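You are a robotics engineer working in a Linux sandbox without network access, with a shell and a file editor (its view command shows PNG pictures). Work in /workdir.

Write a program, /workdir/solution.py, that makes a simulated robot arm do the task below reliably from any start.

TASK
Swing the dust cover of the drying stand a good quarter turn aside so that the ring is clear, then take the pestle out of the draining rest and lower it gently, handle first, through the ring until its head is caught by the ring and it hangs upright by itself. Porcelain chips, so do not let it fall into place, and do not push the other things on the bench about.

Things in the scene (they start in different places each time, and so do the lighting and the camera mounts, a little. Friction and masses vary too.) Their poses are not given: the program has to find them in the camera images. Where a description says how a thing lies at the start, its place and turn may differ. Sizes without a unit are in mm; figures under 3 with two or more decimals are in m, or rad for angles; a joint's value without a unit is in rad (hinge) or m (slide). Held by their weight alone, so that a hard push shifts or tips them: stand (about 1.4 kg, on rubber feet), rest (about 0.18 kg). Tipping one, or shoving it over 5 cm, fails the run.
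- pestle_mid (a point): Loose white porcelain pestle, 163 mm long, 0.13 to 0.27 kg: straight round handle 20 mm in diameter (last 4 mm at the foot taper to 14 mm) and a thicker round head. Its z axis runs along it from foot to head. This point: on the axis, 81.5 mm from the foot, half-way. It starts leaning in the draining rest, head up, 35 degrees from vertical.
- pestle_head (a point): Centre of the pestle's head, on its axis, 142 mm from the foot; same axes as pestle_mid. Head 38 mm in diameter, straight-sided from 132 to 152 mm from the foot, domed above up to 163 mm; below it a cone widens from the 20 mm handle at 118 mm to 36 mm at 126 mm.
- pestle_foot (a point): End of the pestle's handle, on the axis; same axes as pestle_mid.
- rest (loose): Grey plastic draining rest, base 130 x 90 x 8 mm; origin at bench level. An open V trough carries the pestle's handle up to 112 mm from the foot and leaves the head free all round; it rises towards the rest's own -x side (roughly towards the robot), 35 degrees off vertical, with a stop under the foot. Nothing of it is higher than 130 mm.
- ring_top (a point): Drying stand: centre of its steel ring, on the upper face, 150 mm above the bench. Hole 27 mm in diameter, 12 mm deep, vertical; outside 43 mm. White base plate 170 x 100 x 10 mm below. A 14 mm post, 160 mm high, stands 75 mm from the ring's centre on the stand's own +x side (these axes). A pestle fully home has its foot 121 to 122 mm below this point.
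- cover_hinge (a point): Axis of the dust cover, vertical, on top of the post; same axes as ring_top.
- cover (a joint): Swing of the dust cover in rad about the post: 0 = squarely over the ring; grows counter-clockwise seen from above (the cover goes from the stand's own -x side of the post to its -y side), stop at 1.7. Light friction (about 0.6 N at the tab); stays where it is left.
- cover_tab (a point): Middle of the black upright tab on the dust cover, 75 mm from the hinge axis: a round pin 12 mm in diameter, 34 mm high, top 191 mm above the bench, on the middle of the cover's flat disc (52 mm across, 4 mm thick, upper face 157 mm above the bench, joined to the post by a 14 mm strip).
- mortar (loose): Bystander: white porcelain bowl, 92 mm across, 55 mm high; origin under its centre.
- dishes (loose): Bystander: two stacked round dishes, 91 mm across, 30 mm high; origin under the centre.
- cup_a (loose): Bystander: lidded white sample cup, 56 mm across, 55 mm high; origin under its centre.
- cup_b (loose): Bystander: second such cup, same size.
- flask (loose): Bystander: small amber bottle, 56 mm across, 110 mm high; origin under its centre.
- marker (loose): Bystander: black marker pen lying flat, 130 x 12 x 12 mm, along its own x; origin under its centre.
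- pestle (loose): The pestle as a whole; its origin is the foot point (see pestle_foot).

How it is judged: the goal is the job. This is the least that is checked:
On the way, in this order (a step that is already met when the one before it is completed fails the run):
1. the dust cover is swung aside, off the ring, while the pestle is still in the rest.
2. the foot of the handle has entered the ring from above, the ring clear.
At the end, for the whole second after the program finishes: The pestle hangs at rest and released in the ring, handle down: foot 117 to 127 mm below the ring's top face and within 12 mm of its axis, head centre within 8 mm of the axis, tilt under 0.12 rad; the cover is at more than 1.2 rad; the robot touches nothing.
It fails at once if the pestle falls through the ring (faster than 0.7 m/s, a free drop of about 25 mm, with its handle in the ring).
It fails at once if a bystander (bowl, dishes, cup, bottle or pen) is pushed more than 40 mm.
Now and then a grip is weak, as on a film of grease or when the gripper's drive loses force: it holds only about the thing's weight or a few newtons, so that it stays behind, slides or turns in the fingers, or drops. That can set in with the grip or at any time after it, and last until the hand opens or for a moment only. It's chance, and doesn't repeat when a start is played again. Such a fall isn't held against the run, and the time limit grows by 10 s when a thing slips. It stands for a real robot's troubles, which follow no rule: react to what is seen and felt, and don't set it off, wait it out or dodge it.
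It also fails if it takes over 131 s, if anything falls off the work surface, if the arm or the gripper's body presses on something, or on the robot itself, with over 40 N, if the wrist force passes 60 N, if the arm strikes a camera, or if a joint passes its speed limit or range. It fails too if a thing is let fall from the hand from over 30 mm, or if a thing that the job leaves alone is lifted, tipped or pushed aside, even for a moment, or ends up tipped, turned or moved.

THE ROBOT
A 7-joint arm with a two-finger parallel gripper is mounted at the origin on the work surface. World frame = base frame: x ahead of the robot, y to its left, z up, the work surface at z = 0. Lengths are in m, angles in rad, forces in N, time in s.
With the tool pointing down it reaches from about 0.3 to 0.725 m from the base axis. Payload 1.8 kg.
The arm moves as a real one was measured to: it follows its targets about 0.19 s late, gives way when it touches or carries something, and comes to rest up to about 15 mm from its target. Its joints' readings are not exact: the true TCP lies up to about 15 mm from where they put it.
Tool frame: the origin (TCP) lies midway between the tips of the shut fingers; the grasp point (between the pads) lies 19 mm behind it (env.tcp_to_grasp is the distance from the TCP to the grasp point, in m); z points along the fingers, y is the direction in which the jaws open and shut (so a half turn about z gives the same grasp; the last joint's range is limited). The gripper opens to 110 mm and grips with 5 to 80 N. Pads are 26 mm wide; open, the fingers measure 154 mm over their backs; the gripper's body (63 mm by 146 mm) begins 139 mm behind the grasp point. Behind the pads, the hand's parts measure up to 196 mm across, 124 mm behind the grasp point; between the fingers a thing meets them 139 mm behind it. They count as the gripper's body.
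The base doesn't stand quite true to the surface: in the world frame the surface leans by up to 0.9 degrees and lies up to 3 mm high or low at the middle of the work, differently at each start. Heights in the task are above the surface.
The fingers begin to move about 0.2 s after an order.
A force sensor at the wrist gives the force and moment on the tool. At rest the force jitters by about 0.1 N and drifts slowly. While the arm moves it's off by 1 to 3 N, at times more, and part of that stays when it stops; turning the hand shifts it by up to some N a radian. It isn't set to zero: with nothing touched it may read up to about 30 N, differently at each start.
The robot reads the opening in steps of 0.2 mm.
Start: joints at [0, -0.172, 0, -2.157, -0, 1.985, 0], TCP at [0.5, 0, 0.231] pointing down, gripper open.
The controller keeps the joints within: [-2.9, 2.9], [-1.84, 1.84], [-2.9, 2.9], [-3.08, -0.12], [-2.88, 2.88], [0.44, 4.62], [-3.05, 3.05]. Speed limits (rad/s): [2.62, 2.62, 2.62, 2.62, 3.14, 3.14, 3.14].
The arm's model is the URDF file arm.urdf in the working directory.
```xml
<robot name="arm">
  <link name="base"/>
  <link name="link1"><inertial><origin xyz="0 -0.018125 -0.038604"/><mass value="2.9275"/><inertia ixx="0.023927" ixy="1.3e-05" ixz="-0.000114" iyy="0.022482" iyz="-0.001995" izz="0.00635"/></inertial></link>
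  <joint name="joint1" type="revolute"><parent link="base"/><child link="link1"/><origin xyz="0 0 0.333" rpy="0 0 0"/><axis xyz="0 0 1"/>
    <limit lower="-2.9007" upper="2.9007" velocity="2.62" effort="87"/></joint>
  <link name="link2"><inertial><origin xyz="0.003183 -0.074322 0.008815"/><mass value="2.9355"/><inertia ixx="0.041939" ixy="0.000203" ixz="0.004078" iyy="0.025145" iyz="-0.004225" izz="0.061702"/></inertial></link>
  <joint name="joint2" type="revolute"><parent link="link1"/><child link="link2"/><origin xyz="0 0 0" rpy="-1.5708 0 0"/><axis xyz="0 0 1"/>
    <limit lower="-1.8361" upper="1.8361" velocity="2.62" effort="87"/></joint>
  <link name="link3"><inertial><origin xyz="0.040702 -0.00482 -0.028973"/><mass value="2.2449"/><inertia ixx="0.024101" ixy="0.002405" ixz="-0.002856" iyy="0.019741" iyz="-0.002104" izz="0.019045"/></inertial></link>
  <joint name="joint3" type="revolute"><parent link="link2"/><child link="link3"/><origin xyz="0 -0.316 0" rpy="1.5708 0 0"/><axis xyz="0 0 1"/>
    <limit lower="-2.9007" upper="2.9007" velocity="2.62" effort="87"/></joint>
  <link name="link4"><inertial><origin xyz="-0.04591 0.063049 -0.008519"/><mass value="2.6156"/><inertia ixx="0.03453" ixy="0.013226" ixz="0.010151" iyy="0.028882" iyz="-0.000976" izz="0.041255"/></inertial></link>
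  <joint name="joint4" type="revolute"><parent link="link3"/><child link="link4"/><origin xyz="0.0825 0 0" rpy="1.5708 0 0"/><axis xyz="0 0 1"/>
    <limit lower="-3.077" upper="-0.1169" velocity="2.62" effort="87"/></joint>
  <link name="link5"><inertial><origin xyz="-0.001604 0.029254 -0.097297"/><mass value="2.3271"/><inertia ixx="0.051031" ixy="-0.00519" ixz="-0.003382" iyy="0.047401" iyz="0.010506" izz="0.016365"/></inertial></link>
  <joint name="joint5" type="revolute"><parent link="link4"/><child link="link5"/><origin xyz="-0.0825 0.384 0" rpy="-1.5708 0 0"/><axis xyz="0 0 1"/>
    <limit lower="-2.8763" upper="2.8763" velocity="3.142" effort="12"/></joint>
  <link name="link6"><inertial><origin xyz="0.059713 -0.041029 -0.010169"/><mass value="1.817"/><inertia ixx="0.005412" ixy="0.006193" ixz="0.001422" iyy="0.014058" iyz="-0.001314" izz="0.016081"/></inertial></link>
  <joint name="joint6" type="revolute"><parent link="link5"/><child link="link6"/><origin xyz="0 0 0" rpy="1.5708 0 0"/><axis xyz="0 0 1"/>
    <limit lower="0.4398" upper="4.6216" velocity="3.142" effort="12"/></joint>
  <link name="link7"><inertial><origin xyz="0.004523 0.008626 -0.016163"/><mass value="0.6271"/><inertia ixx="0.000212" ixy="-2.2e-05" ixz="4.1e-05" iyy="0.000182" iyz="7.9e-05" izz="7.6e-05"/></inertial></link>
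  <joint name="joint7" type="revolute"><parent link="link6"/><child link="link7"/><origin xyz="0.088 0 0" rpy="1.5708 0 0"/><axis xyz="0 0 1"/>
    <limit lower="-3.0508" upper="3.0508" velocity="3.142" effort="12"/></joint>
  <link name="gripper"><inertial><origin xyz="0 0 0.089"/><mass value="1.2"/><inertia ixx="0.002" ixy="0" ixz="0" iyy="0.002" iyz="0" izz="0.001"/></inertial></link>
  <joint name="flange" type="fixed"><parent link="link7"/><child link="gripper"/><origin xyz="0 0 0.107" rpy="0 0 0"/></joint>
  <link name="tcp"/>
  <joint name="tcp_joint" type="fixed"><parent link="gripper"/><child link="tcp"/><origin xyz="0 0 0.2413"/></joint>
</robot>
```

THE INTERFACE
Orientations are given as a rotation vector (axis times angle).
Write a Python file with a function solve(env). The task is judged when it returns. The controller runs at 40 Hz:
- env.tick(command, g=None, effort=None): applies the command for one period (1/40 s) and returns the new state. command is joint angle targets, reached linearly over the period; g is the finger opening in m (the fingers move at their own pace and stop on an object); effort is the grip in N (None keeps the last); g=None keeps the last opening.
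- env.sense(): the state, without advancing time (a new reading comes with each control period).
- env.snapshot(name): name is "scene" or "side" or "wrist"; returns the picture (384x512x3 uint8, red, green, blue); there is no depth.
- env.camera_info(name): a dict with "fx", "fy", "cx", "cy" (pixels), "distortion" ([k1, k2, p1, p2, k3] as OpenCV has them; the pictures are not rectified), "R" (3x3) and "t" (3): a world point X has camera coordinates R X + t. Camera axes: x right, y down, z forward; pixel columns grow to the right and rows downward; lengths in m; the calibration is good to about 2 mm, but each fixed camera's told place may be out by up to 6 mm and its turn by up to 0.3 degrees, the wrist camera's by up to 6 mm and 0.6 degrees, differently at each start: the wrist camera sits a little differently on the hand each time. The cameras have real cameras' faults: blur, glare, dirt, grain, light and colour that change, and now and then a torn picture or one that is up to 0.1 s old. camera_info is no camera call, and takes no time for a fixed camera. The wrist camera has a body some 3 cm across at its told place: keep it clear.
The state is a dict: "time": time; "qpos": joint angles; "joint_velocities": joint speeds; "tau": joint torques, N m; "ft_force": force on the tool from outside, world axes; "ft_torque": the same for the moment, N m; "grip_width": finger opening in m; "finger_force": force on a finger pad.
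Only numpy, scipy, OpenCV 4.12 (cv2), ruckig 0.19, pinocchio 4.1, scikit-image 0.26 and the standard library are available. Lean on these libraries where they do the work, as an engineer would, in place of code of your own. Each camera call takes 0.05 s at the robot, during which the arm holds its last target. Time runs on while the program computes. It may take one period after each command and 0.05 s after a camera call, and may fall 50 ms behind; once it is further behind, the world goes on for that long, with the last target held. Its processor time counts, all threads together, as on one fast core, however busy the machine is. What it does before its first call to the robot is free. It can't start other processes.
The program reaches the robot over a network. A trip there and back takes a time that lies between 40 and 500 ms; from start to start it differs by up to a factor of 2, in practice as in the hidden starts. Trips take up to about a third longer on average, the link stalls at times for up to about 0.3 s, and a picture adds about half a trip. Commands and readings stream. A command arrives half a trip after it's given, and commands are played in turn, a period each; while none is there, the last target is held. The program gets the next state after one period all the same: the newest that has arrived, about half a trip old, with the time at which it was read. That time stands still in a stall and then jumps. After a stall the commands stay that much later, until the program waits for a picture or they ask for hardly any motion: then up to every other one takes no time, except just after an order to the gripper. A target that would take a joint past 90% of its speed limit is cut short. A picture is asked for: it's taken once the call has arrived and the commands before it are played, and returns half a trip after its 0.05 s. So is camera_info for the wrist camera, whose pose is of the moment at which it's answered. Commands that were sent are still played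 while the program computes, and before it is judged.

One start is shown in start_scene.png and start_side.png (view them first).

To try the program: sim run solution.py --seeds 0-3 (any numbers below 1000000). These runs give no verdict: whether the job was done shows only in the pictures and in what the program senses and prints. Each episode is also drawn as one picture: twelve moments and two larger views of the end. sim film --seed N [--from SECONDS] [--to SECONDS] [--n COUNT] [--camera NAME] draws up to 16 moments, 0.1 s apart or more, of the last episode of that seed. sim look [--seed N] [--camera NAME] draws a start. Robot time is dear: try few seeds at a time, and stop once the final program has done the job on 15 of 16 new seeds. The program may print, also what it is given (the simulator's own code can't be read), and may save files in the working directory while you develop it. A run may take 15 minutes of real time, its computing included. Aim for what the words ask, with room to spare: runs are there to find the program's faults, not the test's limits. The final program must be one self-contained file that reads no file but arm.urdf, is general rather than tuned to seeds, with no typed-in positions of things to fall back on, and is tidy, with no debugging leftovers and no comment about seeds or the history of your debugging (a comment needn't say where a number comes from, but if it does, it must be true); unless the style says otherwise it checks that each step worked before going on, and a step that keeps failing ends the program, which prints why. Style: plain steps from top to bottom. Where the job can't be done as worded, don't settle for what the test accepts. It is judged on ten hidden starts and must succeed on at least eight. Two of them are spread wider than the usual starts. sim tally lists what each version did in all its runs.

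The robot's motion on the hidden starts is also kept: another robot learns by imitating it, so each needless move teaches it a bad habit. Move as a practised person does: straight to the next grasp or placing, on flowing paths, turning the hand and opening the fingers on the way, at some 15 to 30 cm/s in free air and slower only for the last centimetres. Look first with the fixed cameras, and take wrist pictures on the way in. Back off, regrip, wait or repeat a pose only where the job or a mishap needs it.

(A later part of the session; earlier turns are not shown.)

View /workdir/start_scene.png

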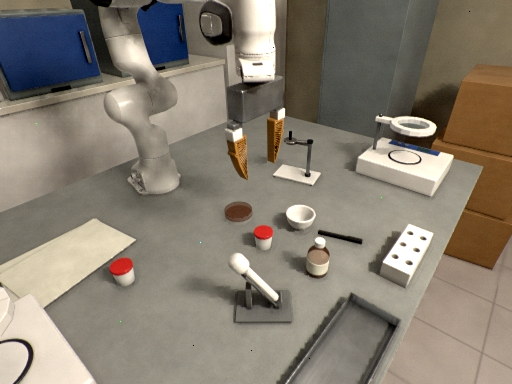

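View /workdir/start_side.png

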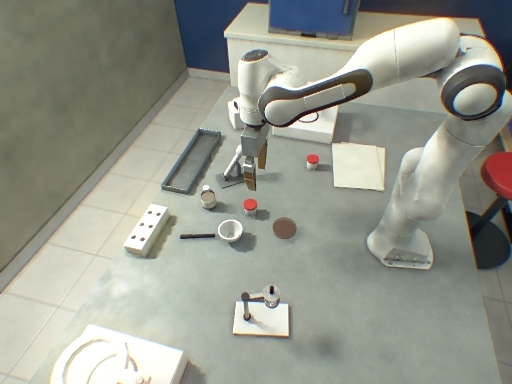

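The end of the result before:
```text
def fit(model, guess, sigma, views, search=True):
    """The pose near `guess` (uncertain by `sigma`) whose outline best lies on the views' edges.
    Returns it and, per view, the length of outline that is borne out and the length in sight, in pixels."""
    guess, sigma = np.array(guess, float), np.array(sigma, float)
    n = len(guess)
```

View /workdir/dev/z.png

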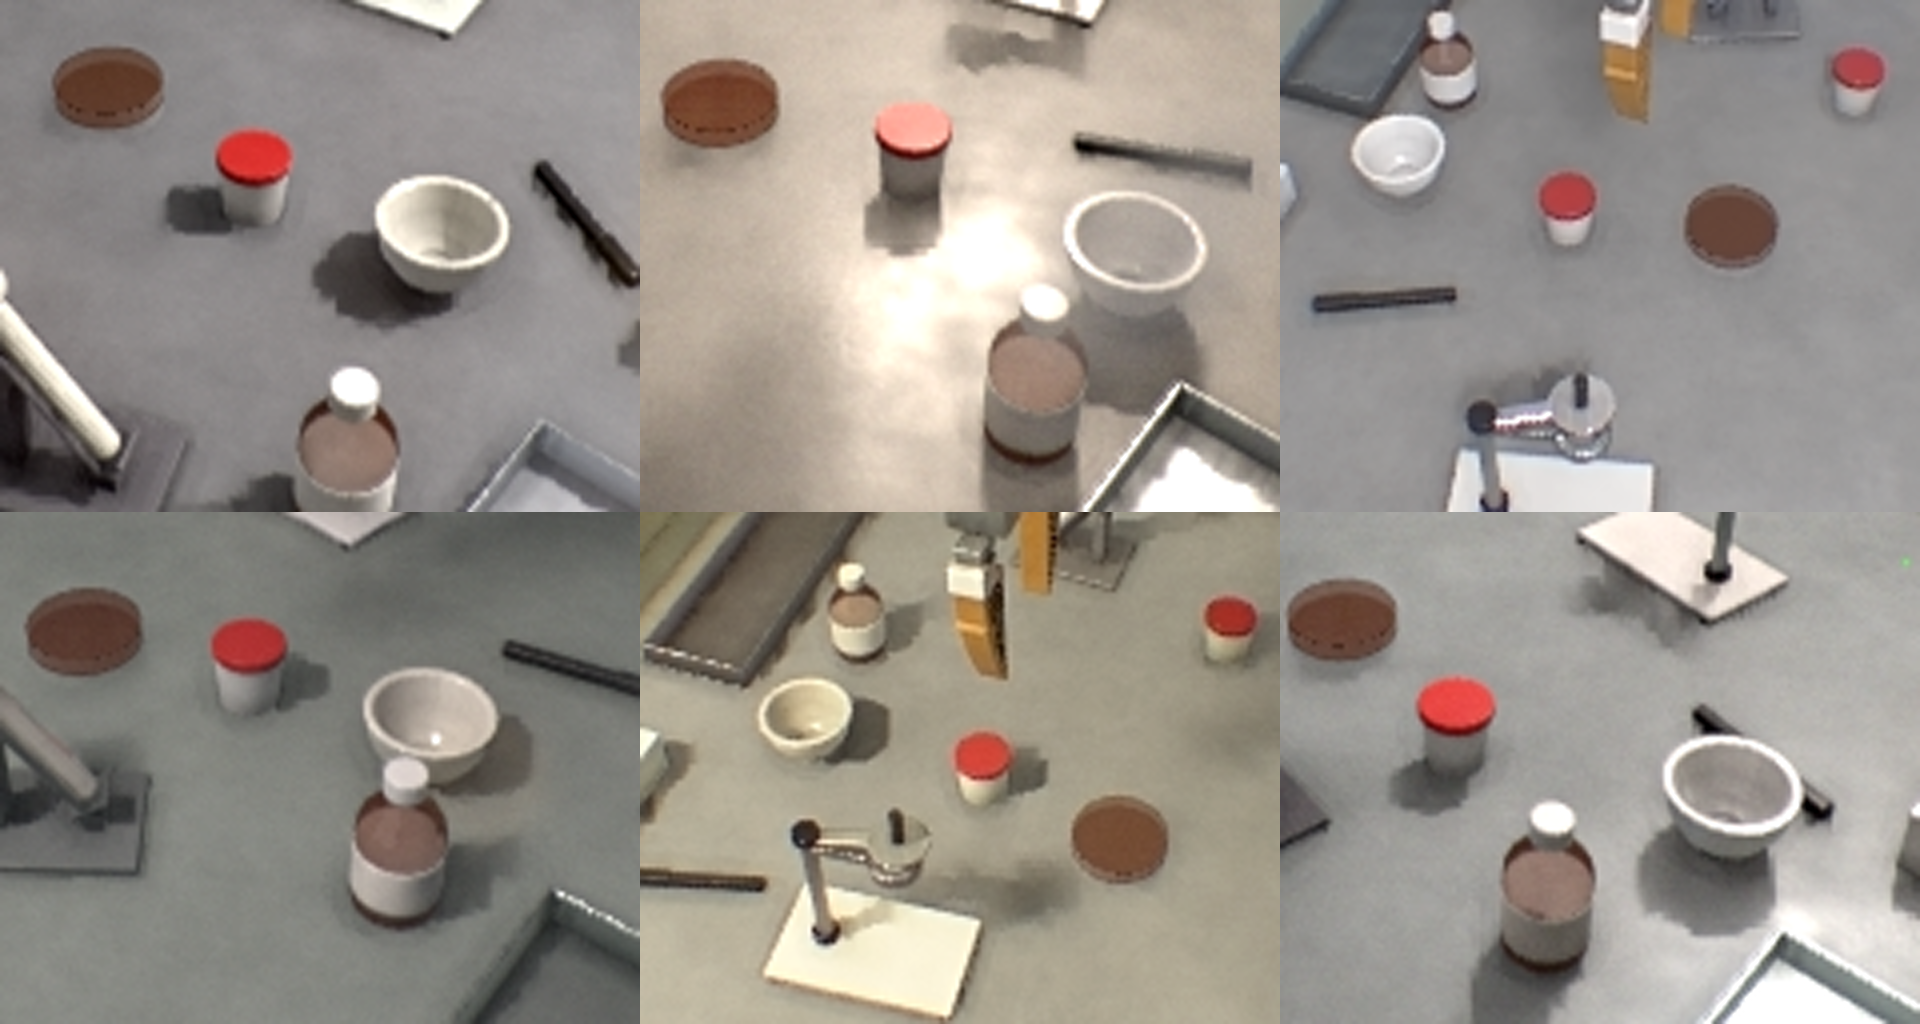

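```bash
cd /workdir; cat > solution.py <<'E'
"""Swing the drying stand's dust cover aside, then hang the pestle in the ring.

Things are found by fitting their outlines to edges in the pictures: roughly with the fixed cameras,
then finely with the wrist camera on the way in. The steps of the job are at the end of the file.
"""
from collections import namedtuple

import cv2
import numpy as np
import pinocchio as pin
from scipy.ndimage import convolve1d
from scipy.optimize import least_squares

cv2.setNumThreads(1)
RNG = np.random.default_rng(0)
UP = np.array([0, 0, 1.0])


class Failure(Exception):
    """The job cannot go on."""


class Mishap(Exception):
    """A step went wrong and can be tried again."""


# ---------------------------------------------------------------- geometry
# A pose is [x, y, z, yaw, pitch, roll]; a frame is a 4 x 4 matrix.

def turn(yaw, pitch=0.0, roll=0.0):
    return pin.rpy.rpyToMatrix(float(roll), float(pitch), float(yaw))


def frame(position, rotation=np.eye(3)):
    T = np.eye(4)
    T[:3, :3], T[:3, 3] = rotation, position
    return T


def pose_frame(pose):
    return frame(pose[:3], turn(*pose[3:6]))


def shifted(T, by):
    return frame(T[:3, 3] + by, T[:3, :3])


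def backed(T, distance):
    return shifted(T, distance * T[:3, 2])


def transform(T, points):
    return np.asarray(points) @ T[:3, :3].T + T[:3, 3]


def error(goal, now):
    return np.r_[goal[:3, 3] - now[:3, 3], pin.log3(goal[:3, :3] @ now[:3, :3].T)]


def wrap(angle):
    return (angle + np.pi) % (2 * np.pi) - np.pi


# ---------------------------------------------------------------- shapes
# A model maps a pose to convex parts, the hindmost first. A part is (vertices, shade),
# and the shade says how it looks against what is behind it. Sizes are given in mm.
LIGHT, DARK, EITHER, IVORY, SHADED_IVORY, ORANGE, UNSEEN = range(7)

RING_HEIGHT, POST_X = 0.150, 0.075
HEAD_AT, HANG_DEPTH = 0.142, 0.1215
REST_LEAN, REST_HEAD = np.radians(35), np.array([-0.0515, 0, 0.148])
LYING_LEAN, LYING_HEIGHT = np.radians(86), 0.019


def box(xs, ys, zs):
    return np.array([(x, y, z) for x in xs for y in ys for z in zs]) / 1000


def lathe(x, *profile):
    """An upright solid of revolution through (x, 0), from (height, radius) pairs."""
    a = np.linspace(0, 2 * np.pi, 28, endpoint=False)
    return np.vstack([np.c_[x + r * np.cos(a), r * np.sin(a), h + 0 * a] for h, r in profile]) / 1000


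STAND = [(box((-55, 115), (-50, 50), (-140,)), LIGHT),           # plate
         (lathe(75, (-140, 11), (-134, 11)), DARK),              # collar
         (lathe(75, (-134, 7), (0, 7)), EITHER),                 # post
         (box((20, 68), (-5, 5), (-11, -1)), EITHER),            # the ring's arm
         (lathe(0, (-12, 21.5), (0, 21.5)), EITHER),             # ring
         (lathe(0, (0, 13.5)), EITHER)]                          # hole
COVER = [(box((-52, 0), (-7, 7), (3, 7)), EITHER),               # strip
         (lathe(-75, (3, 26), (7, 26)), EITHER),                 # disc
         (lathe(0, (3, 11), (13, 11)), DARK),                    # hinge cap
         (lathe(-75, (7, 6), (41, 6)), DARK)]                    # tab
REST = [(box((-69, 69), (-49, 49), (0, 6)), DARK),               # the shadow round the base
        (box((-64.5, 64.5), (-44.5, 44.5), (8,)), LIGHT),        # base
        (box((-39, -30), (-13, 13), (8, 70)), DARK)]             # prop
TROUGH = [(box((-3, 0), (-15.5, 15.5), (-146, -30)), DARK)]
PESTLE = [(lathe(0, (-142, 7), (-138, 10), (-24, 10)), IVORY),
          (lathe(0, (-24, 10), (-16, 18), (-10, 19), (10, 19), (15, 17), (19, 11), (21, 3)), IVORY)]
BYSTANDERS = [  # parts, how many
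    ([(lathe(0, (0, 21), (47, 25)), EITHER), (lathe(0, (47, 28), (55, 28)), ORANGE)], 2),
    ([(lathe(0, (0, 45), (18, 45)), ORANGE)], 1),
    ([(lathe(0, (0, 22), (25, 38), (55, 46)), EITHER), (lathe(0, (55, 38)), DARK)], 1),
    ([(lathe(0, (0, 28), (70, 28), (90, 12)), EITHER), (lathe(0, (94, 13), (110, 13)), LIGHT)], 1)]
FINGER = [(0.3, 0), (1.2, 0), (15.3, 25), (26.3, 50), (34, 75), (38.3, 100), (38.3, 125), (0.3, 125)]


def placed(T, parts, shade=None):
    return [(transform(T, vertices), own if shade is None else shade) for vertices, own in parts]


def vertices_of(parts):
    return np.vstack([vertices for vertices, _ in parts])


def stand_model(pose):
    """Origin at the ring's top; pose[6] is the cover's swing."""
    T = pose_frame(pose)
    return placed(T, STAND) + placed(T @ frame([POST_X, 0, 0], turn(pose[6])), COVER)


def pestle_model(pose):
    """Origin at the head's centre, z from foot to head."""
    return placed(pose_frame(pose), PESTLE, SHADED_IVORY)


def rest_frame(pose):
    return pose_frame(pose) @ np.linalg.inv(frame(REST_HEAD, turn(0, -REST_LEAN)))


def rest_model(pose):
    """The pestle at this pose with the rest under it."""
    return placed(rest_frame(pose), REST) + placed(pose_frame(pose), TROUGH + PESTLE)


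def gripper_parts(opening):
    """The fingers and the front of the gripper's body, in the hand's frame."""
    fingers = [np.array([(x, side * (500 * opening + y), z) for x in (-12.6, 12.6) for y, z in FINGER]) / 1000
               for side in (-1, 1)]
    return [(finger, ORANGE) for finger in fingers] + [(box((-34, 34), (-100, 100), (172,)), UNSEEN)]


# ---------------------------------------------------------------- vision
BINS = 16
LOBES = np.cos(2 * np.pi * (np.arange(256) / 256 - np.arange(BINS)[:, None] / BINS))
LOBES = (255 * np.maximum(LOBES, 0) ** 8).astype(np.uint8)
# For brightness and for yellowness: the shades that rise, and those that fall, going into a part.
CONTRASTS = [((LIGHT, EITHER, IVORY, SHADED_IVORY), (DARK, EITHER, SHADED_IVORY)), ((IVORY, SHADED_IVORY, ORANGE), ())]


class View:
    """A rectified picture's edges and its camera's frame, whose aim may be out by about `slack` pixels."""

    def __init__(self, picture, info, camera, slack=0.0):
        self.K = np.array([[info["fx"], 0, info["cx"]], [0, info["fy"], info["cy"]], [0, 0, 1]])
        self.camera, self.slack, self.blockers = camera, slack, []
        self.height, self.width = picture.shape[:2]
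        source = cv2.initUndistortRectifyMap(self.K, np.asarray(info["distortion"]), None, self.K,
                                             (self.width, self.height), cv2.CV_32FC1)
        self.rgb = cv2.remap(picture.astype(np.float32), *source, cv2.INTER_LINEAR, borderMode=cv2.BORDER_REPLICATE)
        red, green, blue = cv2.split(self.rgb + 1)
        grey, warm = (red + green + blue) / 3, (red + green) / 2
        yellow = warm / np.median((warm / blue)[60:300:4, 100:400:4]) - blue
        level = cv2.blur(grey, (61, 61)) + 10
        self.channels, maps = [], []
        for value, blur, floor in ((grey, 0.8, 0.008), (yellow, 1.0, 0.003)):
            value = cv2.GaussianBlur(value / level, (0, 0), blur)
            gx, gy = (cv2.Sobel(value, cv2.CV_32F, *order, scale=1 / 8) for order in ((1, 0), (0, 1)))
            size, angle = cv2.cartToPolar(gx, gy)
            knee = floor + 2 * np.median(size[::4, ::4])
            self.channels.append((gx, gy, knee))
            strength = (255 * size ** 2 / (size ** 2 + knee ** 2)).astype(np.uint8)
            angle = (angle * (255.9 / (2 * np.pi))).astype(np.uint8)
            directed = [cv2.multiply(strength, cv2.LUT(angle, lobe), scale=1 / 255) for lobe in LOBES]
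            maps.append(np.array([cv2.blur(cv2.dilate(edges, np.ones((3, 3))), (3, 3)) for edges in directed]))
        # One map per shade and edge direction, widened so that a rough pose scores too.
        light, yellow = maps
        dark = np.roll(light, BINS // 2, 0)
        either = np.maximum(light, dark)
        self.maps = np.vstack([light, dark, either, np.maximum(light, yellow), np.maximum(either, yellow), yellow])
        self.maps[:, [0, -1], :] = self.maps[:, :, [0, -1]] = 0

    def homogeneous(self, points):
        return (points - self.camera[:3, 3]) @ (self.K @ self.camera[:3, :3].T).T

    def project(self, points):
        h = self.homogeneous(points)
        return h[..., :2] / np.maximum(h[..., 2:], 0.01)

    def hide(self, parts):
        """Leave what lies behind these parts out of the search and the fits."""
        self.blockers = self.blockers + [(vertices, UNSEEN) for vertices, _ in parts]
        free = np.ones((self.height, self.width), np.uint8)
        for vertices, _ in parts:
            cv2.fillConvexPoly(free, cv2.convexHull(np.rint(self.project(vertices)).astype(np.int32)), 0)
        self.maps *= cv2.erode(free, np.ones((3, 3)))

    def outline(self, parts, spacing, in_sight=True):
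        """Samples along the parts' outlines: a function from all vertices to them, inward normals, shades."""
        parts = parts + self.blockers * in_sight
        pixels = self.project(vertices_of(parts))
        rows, start = np.zeros((0, 8)), 0
        for vertices, shade in parts:
            a = start + cv2.convexHull(pixels[start:start + len(vertices)].astype(np.float32), returnPoints=False)[:, 0]
            b, start = np.append(a[1:], a[0]), start + len(vertices)
            side = pixels[b] - pixels[a]
            length = np.hypot(*side.T) + 1e-9
            normal = side[:, ::-1] * [-1, 1] / length[:, None]
            rows = rows[(rows[:, 6:] @ normal.T - (pixels[a] * normal).sum(1)).min(1) < -1]
            if shade != UNSEEN:
                ends = np.cumsum(length)
                along = np.arange(spacing / 2, ends[-1], spacing)
                k = np.searchsorted(ends, along)
                f = 1 - (ends[k] - along) / length[k]
                at = pixels[a[k]] + f[:, None] * side[k]
                rows = np.vstack([rows, np.column_stack([a[k], b[k], f, normal[k], np.full(len(k), shade), at])])
        if in_sight:
            rows = rows[((rows[:, 6:] > 4) & (rows[:, 6:] < [self.width - 5, self.height - 5])).all(1)]
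        a, b, f = rows[:, 0].astype(int), rows[:, 1].astype(int), rows[:, 2:3]
        return (lambda v: v[..., a, :] * (1 - f) + v[..., b, :] * f), rows[:, 3:5], rows[:, 5]

    def rough_score(self, u, v, normals, shades):
        """Summed edge evidence for each row of pixel positions."""
        bins = np.rint(np.arctan2(normals[:, 1], normals[:, 0]) * BINS / (2 * np.pi))
        bins = (bins % BINS + shades * BINS).astype(np.int32)
        u = np.clip((u + 0.5).astype(np.int32), 0, self.width - 1)
        v = np.clip((v + 0.5).astype(np.int32), 0, self.height - 1)
        return self.maps.take((bins * self.height + v) * self.width + u).sum(-1) / 255

    def edges_near(self, pixels, normals, shades):
        """Edges across each sample, as offsets along its normal and strengths (0 where there is none)."""
        steps = np.arange(-5, 5.1, 0.5)
        at = (pixels[:, None] + steps[:, None] * normals[:, None]).astype(np.float32)
        offsets, strengths = [], []
        for (gx, gy, knee), (rising, falling) in zip(self.channels, CONTRASTS):
            gx, gy = (cv2.remap(g, at[..., 0], at[..., 1], cv2.INTER_CUBIC) for g in (gx, gy))
            g = gx * normals[:, :1] + gy * normals[:, 1:]
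            g = np.maximum(g * np.isin(shades, rising)[:, None], -g * np.isin(shades, falling)[:, None])
            left, mid, right = g[:, :-2], g[:, 1:-1], g[:, 2:]
            peak = (mid > left) & (mid >= right) & (mid > 0)
            aligned = (mid ** 2 / ((gx ** 2 + gy ** 2)[:, 1:-1] + 1e-12)) ** 2
            offsets.append(steps[1:-1] + 0.25 * (right - left) / np.where(peak, 2 * mid - left - right, np.inf))
            strengths.append(peak * aligned * mid ** 2 / (mid ** 2 + knee ** 2))
        return np.hstack(offsets), np.hstack(strengths)

    def support(self, parts):
        """The share of these parts' outline that lies on edges."""
        sample, normals, shades = self.outline(parts, 2)
        if not len(shades):
            return 0.0
        offset, strength = self.edges_near(self.project(sample(vertices_of(parts))), normals, shades)
        return (strength * np.exp(-0.5 * offset ** 2)).max(1).sum() / (len(shades) + 10)


def fit(model, guess, sigma, views):
    """The pose near `guess` (uncertain by `sigma`) whose outline best lies on the views' edges,
    and the share of the outline that does."""
    guess, sigma, n = np.array(guess, float), np.array(sigma, float), len(guess)
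    z = np.zeros(n + 2 * len(views))  # the pose's and the views' deviations, in sigmas

    def linearised(spacing):
        pose = guess + sigma * z[:n]
        parts = model(pose)
        vertices = np.array([vertices_of(parts)] + [vertices_of(model(pose + 0.01 * d)) for d in np.diag(sigma)])
        for view, i in zip(views, range(n, len(z), 2)):
            sample, normals, shades = view.outline(parts, spacing)
            if len(shades):
                pixels = view.project(sample(vertices))
                J = np.zeros((len(z),) + normals.shape, np.float32)
                J[:n] = (pixels[1:] - pixels[0]) / 0.01
                J[i, :, 0] = J[i + 1, :, 1] = view.slack
                yield view, (pixels[0] + view.slack * z[i:i + 2]).astype(np.float32), J, normals, shades

    # A random search that closes in on the best tries.
    seen, tries = list(linearised(6)), RNG.normal(size=(2500, len(z)))
    for spread in (0.3, 0.2, 0.12, 0.06):
        score = -0.5 * (tries ** 2).sum(1)
        for view, pixels, J, normals, shades in seen:
            u, v = (pixels[:, k] + tries.astype(np.float32) @ J[..., k] for k in (0, 1))
            score += view.rough_score(u, v, normals, shades)
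        best = tries[np.argsort(-score)[:25]]
        tries = np.vstack([best, np.repeat(best, 24, 0) + spread * RNG.normal(size=(600, len(z)))])
    z = best[0]

    # Least squares on the edges nearby, with ever less heed to those further off.
    for widths in ((2.0, 1.6, 1.3, 1.0), (1.0, 0.8, 0.7, 0.7, 0.7)):
        seen = [((J * normals).sum(2).T, *view.edges_near(pixels, normals, shades))
                for view, pixels, J, normals, shades in linearised(2)]
        step = np.zeros(len(z))
        for width in widths:
            H, g, share = np.eye(len(z)), -z, 0.0
            for J, offset, strength in seen:
                match = strength * np.exp(-0.5 * ((offset - (J @ step)[:, None]) / width) ** 2)
                weight = match / (match.sum(1, keepdims=True) + 0.25) / (2 * width) ** 2
                H, g = H + J.T * weight.sum(1) @ J, g + J.T @ (weight * offset).sum(1)
                share += match.max(1).sum() / (len(J) + 25) / len(views)
            step = np.linalg.solve(H, g)
        z = z + step
    return guess + sigma * z[:n], share


def find(model, poses, sigma, views, keep=4):
    """Slide the model, in each of `poses`, over the bench within reach. Returns fits of the best places, best first."""
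    cell = np.mgrid[-0.095:0.1:0.01, -0.095:0.1:0.01, 0:1].reshape(3, -1).T
    shifts = [view.homogeneous(cell + view.camera[:3, 3]).T[:, :, None].astype(np.float32) for view in views]
    places = []
    for pose in poses:
        parts = model(pose)
        for tile in np.mgrid[0.3:0.71:0.2, -0.4:0.41:0.2, 0:1].reshape(3, -1).T:
            here, score = placed(frame(tile), parts), 0
            for view, shift in zip(views, shifts):
                sample, normals, shades = view.outline(here, 7, in_sight=False)
                u, v, w = view.homogeneous(sample(vertices_of(here))).T[:, None, :].astype(np.float32) + shift
                score = score + view.rough_score(u / w, v / w, normals, shades) / (len(shades) + 10)
            places.append((score.max(), np.r_[pose[:3] + tile + cell[score.argmax()], pose[3:]]))
    chosen = []
    for _, place in sorted(places, key=lambda p: -p[0]):
        if len(chosen) < keep and all(np.linalg.norm((place - c)[:4] / [0.03, 0.03, 0.02, 0.5]) > 1 for c in chosen):
            chosen.append(place)
    return sorted((fit(model, place, sigma, views) for place in chosen), key=lambda f: -f[1])


class Cameras:
    def __init__(self, env, arm):
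        self.env, self.arm = env, arm
        self.info = {name: env.camera_info(name) for name in ("scene", "side", "wrist")}
        self.frames = {name: np.linalg.inv(frame(info["t"], info["R"])) for name, info in self.info.items()}
        self.mount = np.linalg.inv(arm.hand) @ self.frames.pop("wrist")

    def view(self, name, picture, camera, slack):
        view = View(picture, self.info[name], camera, slack)
        view.hide(placed(self.arm.hand, gripper_parts(self.arm.width)))
        return view

    def fixed(self, name):
        return self.view(name, self.env.snapshot(name), self.frames[name], 1.2)

    def both(self):
        return [self.fixed(name) for name in self.frames]

    def nearest_first(self, point):
        return sorted(self.frames, key=lambda name: np.linalg.norm(self.frames[name][:2, 3] - point[:2]))

    def wrist(self, slack=0.0):
        self.arm.wait(0.2)
        picture = self.env.snapshot("wrist")
        self.arm.rebase()
        return self.view("wrist", picture, self.arm.hand @ self.mount, slack)

    def calibrate_wrist(self):
        """Correct the wrist camera's mount from where it sees the fingers."""
        parts = placed(np.linalg.inv(self.mount), gripper_parts(self.arm.width))
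        for _ in range(3):
            view = View(self.env.snapshot("wrist"), self.info["wrist"], np.eye(4))
            pose, share = fit(lambda p: placed(pose_frame(p), parts), np.zeros(6), [0.003] * 3 + [0.004] * 3, [view])
            if share > 0.3:
                self.mount = self.mount @ np.linalg.inv(pose_frame(pose))
                return
        raise Failure("the wrist camera does not show the fingers")

    def refine(self, what, model, guess, sigma, need, hidden=()):
        """Fit a thing in a wrist picture; returns its pose and the view."""
        for widen in (1.0, 1.4, 1.8):
            view = self.wrist()
            view.blockers += hidden
            pose, share = fit(model, guess, widen * np.array(sigma), [view])
            if share > need:
                view.blockers = view.blockers[:len(view.blockers) - len(hidden)]
                return pose, view
        raise Mishap(f"the wrist camera does not show the {what} where it should be")


# ---------------------------------------------------------------- arm
# The hand's frame sits at the TCP with z from the fingertips to the wrist: it is upright when pointing down.
DT = 1 / 40
ROBOT = pin.buildModelFromUrdf("arm.urdf")
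ROBOT.armature[:] = [0.25, 0.25, 0.2, 0.16, 0.08, 0.03, 0.04]
DATA = ROBOT.createData()
TCP, FLANGE = ROBOT.getFrameId("tcp"), ROBOT.getFrameId("gripper")
LOW, HIGH = ROBOT.lowerPositionLimit + 0.07, ROBOT.upperPositionLimit - 0.07
FAST, CAREFUL, SLOW, TOUCH, JOINT_SPEED = 0.27, 0.12, 0.045, 0.012, 1.4
# The servos act as springs and dampers (per joint, and at the flange) against dry friction and a little sag.
SPRINGS = np.diag([40, 30, 50, 25, 35, 25, 10]), np.diag([400] * 3 + [15] * 3)
DAMPERS = np.diag([4, 6, 5, 5, 3, 2, 1]), np.diag([37] * 3 + [2] * 3)
FRICTION = np.array([0.78, 0.85, 0.70, 0.85, 0.86, 0.60, 0.39])
SAG = np.array([0.0, -0.65, 0.1, 0.72, 0.1, 0.2, 0.0])

# Legs of a path: a straight line to a hand frame, or an arch through free air to a posture.
# The fingers are told their opening as the leg begins.
Line = namedtuple("Line", "goal speed opening", defaults=[None])
Arch = namedtuple("Arch", "joints height opening", defaults=[None])


def hand_at(q):
    pin.framesForwardKinematics(ROBOT, DATA, q)
    return DATA.oMf[TCP].homogeneous * [1, -1, -1, 1]


def jacobian(q, link=TCP):
    return pin.computeFrameJacobian(ROBOT, DATA, q, link, pin.LOCAL_WORLD_ALIGNED)


def nudge(q, goal, rows=6):
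    """The joints nearest to q that put the hand at a goal close by (rows=3: at its position only)."""
    for _ in range(5):
        J = jacobian(q)[:rows]
        q = np.clip(q + J.T @ np.linalg.solve(J @ J.T + 1e-4 * np.eye(rows), error(goal, hand_at(q))[:rows]), LOW, HIGH)
    return q


def strain(q):
    """How awkward a posture is: near a joint's limit, stretched, or with the elbow or wrist swung out."""
    return np.r_[8 * np.maximum(0.25 - np.minimum(q - LOW, HIGH - q), 0), 3 * max(q[3] + 1.1, 0), q[2], 0.4 * q[4]]


def posture(goal):
    """Comfortable joints for a hand frame, and their cost (infinite if it is out of reach)."""
    bearing = np.arctan2(goal[1, 3], goal[0, 3])
    twist = wrap(bearing - np.arctan2(goal[1, 0] - goal[0, 1], goal[0, 0] + goal[1, 1]))
    start = np.clip([bearing, 0, 0, -2.1, 0, 2.1, twist], LOW, HIGH)
    weights = np.repeat([100, 30], 3)
    best = least_squares(lambda q: np.r_[weights * error(goal, hand_at(q)), strain(q)], start,
                         method="lm", max_nfev=160, ftol=1e-2)
    q = nudge(best.x, goal)
    return q, (strain(q) ** 2).sum() if abs(error(goal, hand_at(q))).max() < 0.002 else np.inf


def line_knots(q, goal):
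    start = hand_at(q)
    way = error(goal, start)
    count = int(max(np.linalg.norm(way[:3]) / 0.01, np.linalg.norm(way[3:]) / 0.05)) + 1
    for s in np.arange(1, count + 1) / count:
        target = frame(start[:3, 3] + s * way[:3], pin.exp3(s * way[3:]) @ start[:3, :3])
        q = nudge(q, target)
        if np.linalg.norm(error(target, hand_at(q))[:3]) > 0.004:
            raise Mishap("the way is out of the arm's reach")
        yield q


def arch_knots(q, joints, height):
    """The TCP follows a Bezier curve drawn towards `height`, while the joints turn the hand on the way."""
    start, end = hand_at(q)[:3, 3], hand_at(joints)[:3, 3]
    for t in np.linspace(0, 1, 41)[1:]:
        s = t * t * (3 - 2 * t)
        z = (1 - t) ** 3 * start[2] + 3 * t * (1 - t) * height + t ** 3 * end[2]
        yield nudge(q + s * (joints - q), frame(np.r_[(start + s * (end - start))[:2], z]), rows=3)


class Arm:
    """Follows smooth paths. The servos' lag and friction are fed forward, so the joints keep close to them."""

    def __init__(self, env):
        self.env, self.state = env, env.sense()
        self.command = np.array(self.state["qpos"])
        self.opening, self.effort, self.load = self.width, None, 0.0
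        self.force = np.array(self.state["ft_force"])
        self.rebase()

    @property
    def hand(self):
        return hand_at(np.array(self.state["qpos"]))

    @property
    def width(self):
        return self.state["grip_width"]

    def gains(self, pair):
        J = jacobian(self.q, FLANGE)
        return pair[0] + J.T @ pair[1] @ J

    def relax(self):
        """Stay where the joints are and stop pressing."""
        self.q, self.speed, self.drag, self.bias = np.array(self.state["qpos"]), np.zeros(7), np.zeros(7), SAG

    def rebase(self):
        """At rest, plan on from where the joints are, without changing the command."""
        self.state = self.env.sense()
        self.relax()
        spare = self.gains(SPRINGS) @ (self.command - self.q) - SAG - self.load * jacobian(self.q)[2]
        self.drag = np.clip(spare / FRICTION, -1, 1)
        self.bias = SAG + np.clip(spare - self.drag * FRICTION, -0.5, 0.5)

    def step(self, q):
        speed = (q - self.q) / DT
        self.drag = np.clip(self.drag + np.clip((q - self.q) / 0.0004, -0.5, 0.5), -1, 1)
        torque = pin.rnea(ROBOT, DATA, q, speed, (speed - self.speed) / DT).copy()
        torque -= pin.computeGeneralizedGravity(ROBOT, DATA, q)
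        self.q, self.speed = q, speed
        torque += self.gains(DAMPERS) @ speed + FRICTION * self.drag + self.bias + self.load * jacobian(q)[2]
        self.command = np.clip(q + np.linalg.solve(self.gains(SPRINGS), torque), LOW - 0.05, HIGH + 0.05)
        self.state = self.env.tick(self.command, self.opening, self.effort)
        self.force = self.force + 0.35 * (self.state["ft_force"] - self.force)

    def wait(self, seconds, until=lambda: False):
        for _ in range(round(seconds / DT)):
            self.step(self.q)
            if until():
                return True
        return False

    def plan(self, legs):
        """Joint targets along the legs, one per period, with the corners rounded; and the fingers' openings."""
        knots, times, openings = [self.q], [0.0], {}
        for leg in legs:
            if leg.opening is not None:
                openings[round(times[-1] / DT) + 8 if times[-1] else 0] = leg.opening
            straight = isinstance(leg, Line)
            for q in line_knots(knots[-1], leg.goal) if straight else arch_knots(knots[-1], leg.joints, leg.height):
                travel = np.linalg.norm(hand_at(q)[:3, 3] - hand_at(knots[-1])[:3, 3]) / (leg.speed if straight else FAST)
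                times.append(times[-1] + max(travel, abs(q - knots[-1]).max() / JOINT_SPEED, 1e-4))
                knots.append(q)
        ticks = np.arange(-8, times[-1] / DT + 9) * DT
        path = np.array([np.interp(ticks, times, joint) for joint in np.array(knots).T]).T
        kernel = np.hanning(19)[1:-1]
        return convolve1d(path, kernel / kernel.sum(), axis=0, mode="nearest"), openings

    def move(self, *legs, stop=lambda: False, limit=14.0):
        """Run along the legs. Brakes and returns True if stop() holds; a force over `limit` is a mishap."""
        path, openings = self.plan(legs)
        free = self.force
        for k, q in enumerate(path):
            self.opening = openings.get(k, self.opening)
            self.step(q)
            if np.linalg.norm(self.force - free) > limit:
                self.relax()
                self.wait(0.6)
                raise Mishap("the hand met something")
            if stop():
                for at in k + np.cumsum(np.linspace(1, 0, 8)[1:]):
                    self.step(np.array([np.interp(at, np.arange(len(path)), joint) for joint in path.T]))
                return True
        return False


# ---------------------------------------------------------------- choosing the grasp
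GRIP_DEPTH, STAND_OFF, HOVER = 0.010, 0.075, 0.035

# The pestle's pose in the hand's frame, the opening, the joints to look from, and the pestle's yaw at the ring.
Grasp = namedtuple("Grasp", "held opening look yaw")


def hand_over_ring(stand, held, yaw, foot_height):
    """The hand's frame that holds the pestle on the ring's axis with its foot this far above the ring."""
    pestle = frame(stand[:3], turn(*stand[3:6]) @ turn(yaw - stand[3]))
    return backed(pestle, HEAD_AT + foot_height) @ np.linalg.inv(pose_frame(held))


def best_yaw(stand, held, hand, offsets):
    """The way to face at the ring that is easiest to reach from this hand frame: (cost, yaw)."""
    options = []
    for yaw in np.arctan2(hand[1, 0], hand[0, 0]) + np.array(offsets):
        over = hand_over_ring(stand, held, yaw, HOVER)
        options.append((posture(over)[1] + 0.6 * (error(over, hand)[3:] ** 2).sum(), yaw))
    return min(options)


def grasp_in_rest(pestle, stand):
    """Take the head from above, with the hand a little more upright than the pestle."""
    options = []
    for slant in np.radians([12, 24, 0]):
        held = np.array([0, 0, GRIP_DEPTH, 0, -slant, 0])
        hand = pose_frame(pestle) @ np.linalg.inv(pose_frame(held))
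        look, cost = posture(backed(hand, STAND_OFF))
        swing = np.arctan2(stand[1], stand[0]) - np.arctan2(pestle[1], pestle[0])
        more, yaw = best_yaw(stand, held, hand, [0, swing / 2, swing, swing - 1.3, swing + 1.3])
        options.append((cost + more + 2 * abs(slant - 0.2), Grasp(held, 0.064, look, yaw)))
        if cost + more < 1:
            break
    cost, grasp = min(options, key=lambda option: option[0])
    if np.isinf(cost):
        raise Failure("the arm cannot reach both the pestle and the ring")
    return grasp


def obstacles(views, stand, rest):
    """Everything on the bench near enough to matter, as upright cylinders (x, y, radius, height)."""
    S, R = pose_frame(stand), rest_frame(rest)
    tab = tab_frame(stand, stand[6], 0)
    found = [(*transform(S, [x, 0, 0])[:2], 0.022, 0.165) for x in (0, 0.04, POST_X)] + [(*tab[:2, 3], 0.026, 0.191)]
    found += [(*transform(S, [x, 0, 0])[:2], 0.055, 0.01) for x in (-0.01, 0.03, 0.07)]
    found += [(*transform(R, [x, 0, 0])[:2], 0.02, height) for x, height in ((-0.03, 0.13), (0, 0.085), (0.03, 0.045))]
    for parts, count in BYSTANDERS:
        size = vertices_of(parts).max(0)
        fits = find(lambda p: placed(frame(p[:3]), parts), [np.zeros(4)], [0.006, 0.006, 0.003, 1], views, keep=count + 2)
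        found += [(*pose[:2], size[0], size[2]) for pose, _ in fits[:count]]
    return np.array(found)


def clearance(hand, opening, things):
    """The least gap between the gripper and these cylinders, on its way in to this frame."""
    body = box(np.linspace(-32, 32, 3), np.linspace(-98, 98, 7), (143, 180, 240))
    camera, wrist = box((55, 92), (-32, 4), (203, 240)), lathe(0, (245, 55), (300, 60), (360, 70))
    points = np.vstack([vertices_of(gripper_parts(opening)[:2]), body, camera, wrist])
    points = np.vstack([transform(backed(hand, back), points) for back in np.linspace(0, STAND_OFF, 6)])
    beside = np.linalg.norm(points[:, None, :2] - things[:, :2], axis=2) - things[:, 2]
    return np.maximum(beside, points[:, None, 2] - things[:, 3]).min()


def grasp_on_bench(pestle, stand, things):
    """Take a fallen pestle by the head, with the hand leaning along it as far as there is room."""
    options = []
    for slant in np.radians([42, 52, 62, 74]):
        held = np.array([0, 0, GRIP_DEPTH, 0, -slant, 0])
        for roll in (0, -0.3, 0.3):
            hand = pose_frame(pestle) @ frame([0, 0, 0], turn(roll)) @ np.linalg.inv(pose_frame(held))
            look, cost = posture(backed(hand, STAND_OFF))
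            squeeze = max(0.015 - clearance(hand, 0.052, things), 0)
            options.append((cost + posture(hand)[1] + 400 * squeeze + 2 * slant + 3 * abs(roll), held, look, hand))
    for cost, held, look, hand in sorted(options, key=lambda option: option[0]):
        if np.isfinite(cost):
            more, yaw = best_yaw(stand, held, hand, np.linspace(-np.pi, np.pi, 12, endpoint=False))
            if np.isfinite(more):
                return Grasp(held, 0.052, look, yaw)
    raise Failure("the pestle has fallen where the arm cannot take it")


# ---------------------------------------------------------------- the steps of the job
TRIES = 5
SWING, CAGE = 1.62, 0.024
GRIP_FORCE, WEIGHT, HEAD_WIDTH = 40, 2.0, 0.030


def tab_frame(stand, swing, height):
    """The hand astride the cover's tab, with its fingertips this far above the ring."""
    return pose_frame(stand) @ frame([POST_X, 0, 0], turn(swing)) @ frame([-POST_X, 0, height])


def survey(cameras):
    """Find the stand, and the pestle in its rest, with the fixed cameras."""
    for spread in (1.0, 2.0, 3.2):
        views, yaws = cameras.both(), np.arange(-spread, spread + 0.01, 0.2)
        stand, share = find(stand_model, [[0, 0, RING_HEIGHT, yaw, 0, 0, 0.15] for yaw in yaws],
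                            [0.008, 0.008, 0.003, 0.08, 0.005, 0.005, 0.15], views, keep=3)[0]
        if share < 0.35:
            continue
        fits = find(rest_model, [[0, 0, REST_HEAD[2], yaw, -REST_LEAN, 0] for yaw in yaws],
                    [0.008, 0.008, 0.003, 0.08, 0.005, 0.005], views)
        for pestle, share in fits:
            if share > 0.24 and np.linalg.norm(pestle[:2] - stand[:2]) > 0.1:
                return stand, pestle, views
    raise Failure("the fixed cameras do not show the stand and the pestle")


def look_at_cover(arm, cameras, stand):
    above = tab_frame(stand, stand[6], 0.075)
    arm.move(Arch(posture(above)[0], max(above[2, 3], arm.hand[2, 3]) + 0.005, CAGE + 0.012))
    return cameras.refine("stand", stand_model, stand, [0.01, 0.012, 0.006, 0.03, 0.01, 0.012, 0.06], 0.4)[0]


def swing_cover(arm, stand, onward):
    """Lower the fingers loosely round the tab, walk it round the post, and go on along the leg `onward`."""
    end = SWING + (CAGE / 2 - 0.006) / POST_X
    arm.move(Line(tab_frame(stand, stand[6], 0.05), CAREFUL, CAGE),
             *[Line(tab_frame(stand, swing, 0.02), 0.1) for swing in np.linspace(stand[6], end, 14)],
             Line(tab_frame(stand, end, 0.055), 0.16), onward, limit=10.0)


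def cover_swing(cameras, stand):
    """How far the cover is swung, as a fixed camera sees it."""
    for name in cameras.nearest_first(stand) * 2:
        view = cameras.fixed(name)
        sigma = [0.005, 0.005, 0.004, 0.02, 0.005, 0.005, 0.15]
        pose, share = fit(stand_model, np.r_[stand[:6], SWING], sigma, [view])
        if share > 0.35 and view.support(stand_model(pose)[-1:]) > 0.2:
            return pose[6]
        fits = [fit(stand_model, np.r_[stand[:6], swing], sigma, [view])[0] for swing in np.arange(0.1, 1.4, 0.3)]
        support, swing = max((view.support(stand_model(pose)[-1:]), pose[6]) for pose in fits)
        if support > 0.3:
            return swing
    raise Failure("the fixed cameras do not show the cover")


def take_pestle(arm, cameras, pestle, grasp, in_rest):
    """From the place to look from: see the pestle exactly, go in and grip its head."""
    if in_rest:
        pestle = cameras.refine("pestle", rest_model, pestle, [0.008, 0.008, 0.005, 0.04, 0.012, 0.012], 0.3)[0]
    else:
        pestle = cameras.refine("pestle", pestle_model, pestle, [0.009, 0.009, 0.004, 0.06, 0.03, 1e-6], 0.35)[0]
    # The pestle is round: of its frames, take the one nearest to how the hand faces.
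    across = np.cross(pose_frame(pestle)[:3, 2], (arm.hand @ pose_frame(grasp.held))[:3, 0])
    across, along = across / np.linalg.norm(across), pose_frame(pestle)[:3, 2]
    hand = frame(pestle[:3], np.c_[np.cross(across, along), across, along]) @ np.linalg.inv(pose_frame(grasp.held))
    arm.move(Line(backed(hand, 0.04), CAREFUL), Line(hand, 0.09), limit=8.0)
    arm.opening, arm.effort = 0.0, GRIP_FORCE
    if not arm.wait(1.6, until=lambda: arm.state["finger_force"] > GRIP_FORCE / 2) or arm.width < HEAD_WIDTH:
        raise Mishap("the fingers have no firm hold of the pestle's head")
    arm.load = WEIGHT
    return pestle


def move_pestle(arm, *legs, stop=lambda: False):
    stopped = arm.move(*legs, stop=lambda: arm.width < HEAD_WIDTH - 0.006 or stop())
    if arm.width < HEAD_WIDTH - 0.006:
        raise Mishap("the pestle slipped out of the fingers")
    return stopped


def carry_to_ring(arm, stand, grasp, in_rest):
    """Lift the pestle clear and bring it upright over the ring."""
    over = hand_over_ring(stand, grasp.held, grasp.yaw, HOVER)
    lifted = shifted(hand_at(arm.q), (0.06 if in_rest else 0.16) * UP)
    move_pestle(arm, Line(shifted(hand_at(arm.q), 0.02 * UP), CAREFUL), Line(lifted, FAST),
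                Arch(posture(over)[0], over[2, 3] + 0.07))


def look_at_ring(arm, cameras, stand, held):
    """See exactly where the ring is and how the pestle sits in the fingers."""
    expected = placed(arm.hand @ pose_frame(held), PESTLE, UNSEEN)
    stand, view = cameras.refine("stand", stand_model, stand, [0.007, 0.007, 0.005, 0.025, 0.01, 0.01, 0.06], 0.35, expected)
    if arm.width < HEAD_WIDTH - 0.006:
        raise Mishap("the pestle slipped out of the fingers")
    hand = arm.hand

    def held_model(pose):
        return placed(hand, pestle_model(pose))

    seen, _ = fit(held_model, held, [0.002, 0.0005, 0.003, 1e-6, 0.025, 0.008], [view])
    handle, head = held_model(seen)
    if view.support([handle, (head[0], UNSEEN)]) > 0.35 and abs(held[4]) < 0.6:
        return stand, seen

    # It may have turned or slid, or be seen too much aslant: add the fixed cameras, each lined up on the stand.
    views = cameras.both()
    for fixed in views:
        fixed.slack = 0.0
        there = fit(stand_model, stand, [0.008, 0.008, 0.006, 1e-6, 1e-6, 1e-6, 0.02], [fixed])[0]
        fixed.camera, fixed.slack = shifted(fixed.camera, stand[:3] - there[:3]), 0.4
    fits = [fit(held_model, held + [0, 0, 0, 0, turned, 0], [0.004, 0.0005, 0.005, 1e-6, 0.08, 0.015], [view] + views)
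            for turned in np.arange(-0.2, 0.7 - held[4], 0.2)]
    seen, share = max(fits, key=lambda f: f[1])
    if share < 0.2:
        raise Failure("the cameras do not show how the pestle sits in the fingers")
    return stand, seen


def lower_into_ring(arm, stand, held, yaw):
    """Thread the foot, run down the handle, and feel the head onto the ring. False if it sticks on the way."""
    def at(foot_height):
        return hand_over_ring(stand, held, yaw, foot_height)

    def left_to_go():
        return arm.hand[2, 3] - at(-HANG_DEPTH)[2, 3]

    free, landing = arm.force, []

    def touches():
        if left_to_go() > 0.012:
            return arm.force[2] - free[2] > 5 or np.linalg.norm((arm.force - free)[:2]) > 5
        landing.append(arm.force[2])
        return arm.force[2] - min(free[2], np.median(landing)) > WEIGHT + 0.6

    touched = move_pestle(arm, Line(at(0.014), 0.07), Line(at(-0.008), SLOW), Line(at(0.022 - HANG_DEPTH), CAREFUL),
                          Line(at(0.006 - HANG_DEPTH), SLOW), Line(at(-0.012 - HANG_DEPTH), TOUCH), stop=touches)
    touched = touched or arm.wait(0.5, until=touches)
    arm.relax()
    return left_to_go() < 0.012


def hang_pestle(arm, cameras, stand, grasp):
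    """From over the ring: line the pestle up and lower it until the ring carries it."""
    held = grasp.held
    for _ in range(TRIES):
        stand, held = look_at_ring(arm, cameras, stand, held)
        if stand[6] < 1.25:
            raise Failure("the cover is back over the ring")
        over = hand_over_ring(stand, held, grasp.yaw, HOVER)
        off = error(over, arm.hand)
        if np.linalg.norm(off[3:]) < 0.1 and np.linalg.norm(off[:2]) < 0.025:
            if lower_into_ring(arm, stand, held, grasp.yaw):
                return stand
            print("The pestle stuck on its way into the ring; lifting it to look again.")
            move_pestle(arm, Line(frame(np.r_[arm.hand[:2, 3], over[2, 3]], arm.hand[:3, :3]), CAREFUL))
        else:
            move_pestle(arm, Line(over, CAREFUL))
    raise Failure("the pestle will not go into the ring")


def let_go(arm, opening, rise):
    """Open the fingers and draw back from whatever is between them."""
    arm.opening, arm.load = opening, 0.0
    arm.wait(1.5, until=lambda: arm.width > opening - 0.012)
    away = backed(hand_at(arm.q), 0.06)
    arm.move(Line(away, 0.18), Line(shifted(away, max(rise - away[2, 3], 0) * UP), FAST))


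def hangs(view, stand):
    pose, share = fit(lambda p: placed(pose_frame(p), PESTLE[1:], SHADED_IVORY),
                      np.r_[stand[:3] + (HEAD_AT - HANG_DEPTH) * UP, 0, 0, 0], [0.002] * 3 + [1e-6, 0.02, 0.02], [view])
    return share > 0.3 and np.linalg.norm(pose[:3] - stand[:3] - (HEAD_AT - HANG_DEPTH) * UP) < 0.007


def search_pestle(cameras, stand, rest, before):
    """After a mishap: where the pestle is now ("ring", "rest" or "bench"), its pose, and the fixed views."""
    for heights in ([(LYING_HEIGHT, 0)], [(LYING_HEIGHT, 0), (0.04, 0.15), (0.022, -0.2), (0.07, 0.4)]):
        wrist, views = cameras.wrist(slack=6.0), cameras.both()
        sigma = [0.004, 0.004, 0.003, 0.03, 0.02, 0.02]
        hanging = np.r_[stand[:3] + (HEAD_AT - HANG_DEPTH) * UP, 0, 0, 0]
        options = [(*fit(pestle_model, pose, sigma, [wrist] + views), where)
                   for pose, where in ((hanging, "ring"), (rest, "rest"))]
        if max(share for _, share, _ in options) < 0.4:
            whole = [view.maps for view in views]
            for view, old in zip(views, before):
                view.maps = view.maps - np.minimum(view.maps, old.maps)
            poses = [[0, 0, z, yaw, raised - LYING_LEAN, 0] for z, raised in heights for yaw in np.arange(-3.1, 3.1, 0.2)]
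            fits = find(pestle_model, poses, [0.008, 0.008, 0.006, 0.1, 0.06, 1e-6], [wrist] + views, keep=6)
            options.append((*fits[0], "bench"))
            for view, maps in zip(views, whole):
                view.maps = maps
        pose, share, where = max(options, key=lambda option: option[1])
        if share > 0.3:
            break
    if share < 0.2:
        raise Failure("the cameras do not show where the pestle has gone")
    return where, pose, views


def do_job(arm, cameras):
    # 1. Look.
    stand, rest, first_views = survey(cameras)
    cameras.calibrate_wrist()
    grasp = grasp_in_rest(rest, stand)

    # 2. Swing the cover aside and go on to the pestle.
    for attempt in range(TRIES):
        try:
            seen = look_at_cover(arm, cameras, stand)
            if attempt == 0:
                # The joints' readings and the fixed cameras disagree a little: from here on, go by the joints.
                offset = seen[:3] - stand[:3]
                cameras.frames = {name: shifted(T, offset) for name, T in cameras.frames.items()}
                rest[:3] += offset
            stand = seen
            look = nudge(grasp.look, backed(pose_frame(rest) @ np.linalg.inv(pose_frame(grasp.held)), STAND_OFF))
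            swing_cover(arm, stand, Arch(look, stand[2] + 0.115, grasp.opening))
            stand[6] = cover_swing(cameras, stand)
            if stand[6] > 1.4:
                break
            print(f"The cover stands at only {stand[6]:.2f} rad.")
        except Mishap as mishap:
            print(f"At the cover: {mishap}.")
            let_go(arm, 0.05, stand[2] + 0.09)
            stand[6] = cover_swing(cameras, stand)
    else:
        raise Failure("the cover will not swing aside")

    # 3. Take the pestle to the ring, lower it in, let go, and see that it hangs.
    where, pestle = "rest", rest
    for _ in range(TRIES):
        try:
            pestle = take_pestle(arm, cameras, pestle, grasp, where == "rest")
            carry_to_ring(arm, stand, grasp, where == "rest")
            stand = hang_pestle(arm, cameras, stand, grasp)
            let_go(arm, 0.06, 0)
            if hangs(cameras.wrist(), stand):
                return
            print("The pestle is not seen hanging in the ring.")
        except Mishap as mishap:
            print(f"With the pestle: {mishap}.")
            let_go(arm, 0.06, stand[2] + 0.1)

        # 4. After a mishap, find the pestle again and go back to it.
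        where, pestle, views = search_pestle(cameras, stand, rest, first_views)
        print(f"The pestle is now at the {where}.")
        if where == "ring":
            return
        if where == "rest":
            grasp = grasp_in_rest(pestle, stand)
        else:
            grasp = grasp_on_bench(pestle, stand, obstacles(views, stand, rest))
        arm.move(Arch(grasp.look, max(arm.hand[2, 3], 0.26) if where == "rest" else 0.36, grasp.opening))
    raise Failure("the pestle keeps going astray")


def solve(env):
    arm = Arm(env)
    try:
        do_job(arm, Cameras(env, arm))
        print("The cover is aside and the pestle hangs in the ring.")
    except (Failure, Mishap) as reason:
        print(f"Stopped: {reason}.")
E
cat > dev/wrap.py <<'E'


import pickle, time, traceback, sys
np.set_printoptions(precision=4, suppress=True, linewidth=200)
_LOG = dict(L=[], S=[], F=[], I={}, U=[])
_solve, _fit, _step, _sup, _vinit = solve, fit, Arm.step, View.support, View.__init__
class _Env:
    def __init__(s, e): s.e = e
    def __getattr__(s, k): return getattr(s.e, k)
    def snapshot(s, n):
        im = s.e.snapshot(n); _LOG['S'].append((n, im, s.e.sense(), len(_LOG['L']))); return im
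    def camera_info(s, n):
        _LOG['I'][n] = s.e.camera_info(n); return _LOG['I'][n]
def _vi(self, *a, **k):
    _vinit(self, *a, **k); self.idx = len(_LOG['S']) - 1
View.__init__ = _vi
def fit(model, guess, sigma, views):
    r = _fit(model, guess, sigma, views)
    _LOG['F'].append(dict(n=len(_LOG['S']), tick=len(_LOG['L']), name=model.__name__, by=[sys._getframe(k).f_code.co_name for k in (1, 2, 3)], guess=np.array(guess), sigma=sigma, r=(r[0].copy(), r[1]), parts=model(r[0]), cams=[(v.camera, list(v.blockers), v.idx, v.slack) for v in views]))
    return r
def _su(self, parts):
    r = _sup(self, parts); _LOG['F'][-1].setdefault('sup', []).append(round(float(r), 2)); return r
View.support = _su
def _st(self, q):
    _step(self, q); _LOG['L'].append((q.copy(), self.command.copy(), self.state, self.opening))
Arm.step = _st
_lower = lower_into_ring
def lower_into_ring(arm, stand, held, yaw):
    k = len(_LOG['L']); f0 = arm.force
    r = _lower(arm, stand, held, yaw)
    F = np.array([x[2]['ft_force'] for x in _LOG['L'][k:]]) - f0
    print('  seat', r, 'err mm', (1e3 * (arm.hand[:3, 3] - hand_over_ring(stand, held, yaw, -HANG_DEPTH)[:3, 3])).round(1), 'Fmax', abs(F).max(0).round(1), 'held', held)
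    return r
def solve(env):
    try: _solve(_Env(env))
    except Exception: traceback.print_exc(file=sys.stdout)
    n = str(time.time_ns()); pickle.dump(_LOG, open('data/r_%s.pkl' % n, 'wb')); print(n)
E
cat > dev/build.sh <<'E'
cd /workdir; cat solution.py dev/wrap.py $1 > dev/logged.py
E
python - <<'E'
s=open('dev/show.py').read()
s=s.replace("from sol import *","sys.path.insert(0,'.'); from solution import *")
a=s.index("    for F in D['F']:"); b=s.index("    while len(W)")
s=s[:a]+'''    groups={}
    for F in D['F']: groups.setdefault((F['n'],F['name'],tuple(F['by'][:1]),len(F['cams']),len(F['parts']),len(F['parts'][0][0])),[]).append(F)
    for g in groups.values():
        F=max(g,key=lambda F:F['r'][1])
        print(' t=%.1f'%D['S'][F['n']-1][2]['time'],F['by'][0][:10],F['name'][:8],F['r'][0].round(3),'d',((F['r'][0]-F['guess'])*1e3).round(1),'share',np.round(sorted([x['r'][1] for x in g])[::-1][:4],2),F.get('sup',''))
        if F['tick']==0 or 'obstacles' in F['by']: continue
        for cam,bl,i,sl in F['cams']:
            n,im=D['S'][i][:2]
            v=View(im,D['I'][n],cam); v.blockers=bl; W.append(draw(v,F['parts'],size=330))
'''+s[b:].replace("len(W)%5","len(W)%6").replace("sheet(W,5","sheet(W,6")
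open('dev/show.py','w').write(s)
E
cat > dev/t9.py <<'E'
import os; os.environ['OPENBLAS_NUM_THREADS']='1'
import sys,pickle,time; sys.path.insert(0,'dev'); sys.path.insert(0,'.')
import solution as S; from solution import *; from util import *
np.set_printoptions(precision=3,suppress=True,linewidth=200)
class Env:
    def __init__(s,D): s.D=D
    def sense(s): return s.D['s']
    def snapshot(s,n): return s.D[n]
    def camera_info(s,n): return s.D[n+'_i']
res=pickle.load(open('data/res0.pkl','rb')); W=[]
_find=S.find; shares=[]
def f(*a,**k):
    r=_find(*a,**k); shares.append(np.round([x[1] for x in r],2).tolist()); return r
S.find=f
for s in range(24):
    env=Env(pickle.load(open(f'data/p0_s{s}.pkl','rb'))); arm=Arm(env); c=Cameras(env,arm); t=time.time(); shares.clear()
    stand,rest,views=survey(c); t1=time.time(); c.calibrate_wrist(); g=grasp_in_rest(rest,stand); t2=time.time()
    print(s,((stand-res[s][0])[:4]*1e3).round(),((rest-res[s][1])[:4]*1e3).round(),shares,'slant %.0f dyaw %.2f'%(-57.3*g.held[4],g.yaw-rest[3]),g.look,np.round([t1-t,t2-t1],2))
    o=obstacles(views,stand,rest); v=views[0]; im=v.rgb[...,::-1].clip(0,255).astype(np.uint8).copy()
    for x,y,r,h in o[10:]:
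        cv2.polylines(im,[v.project(lathe(0,(h*1e3,r*1e3))+[x,y,0]).round().astype(np.int32)],True,(0,255,0))
    W.append(im[140:340,90:420])
sheet(W,6,'dev/b.png')
E
python dev/t9.py
```

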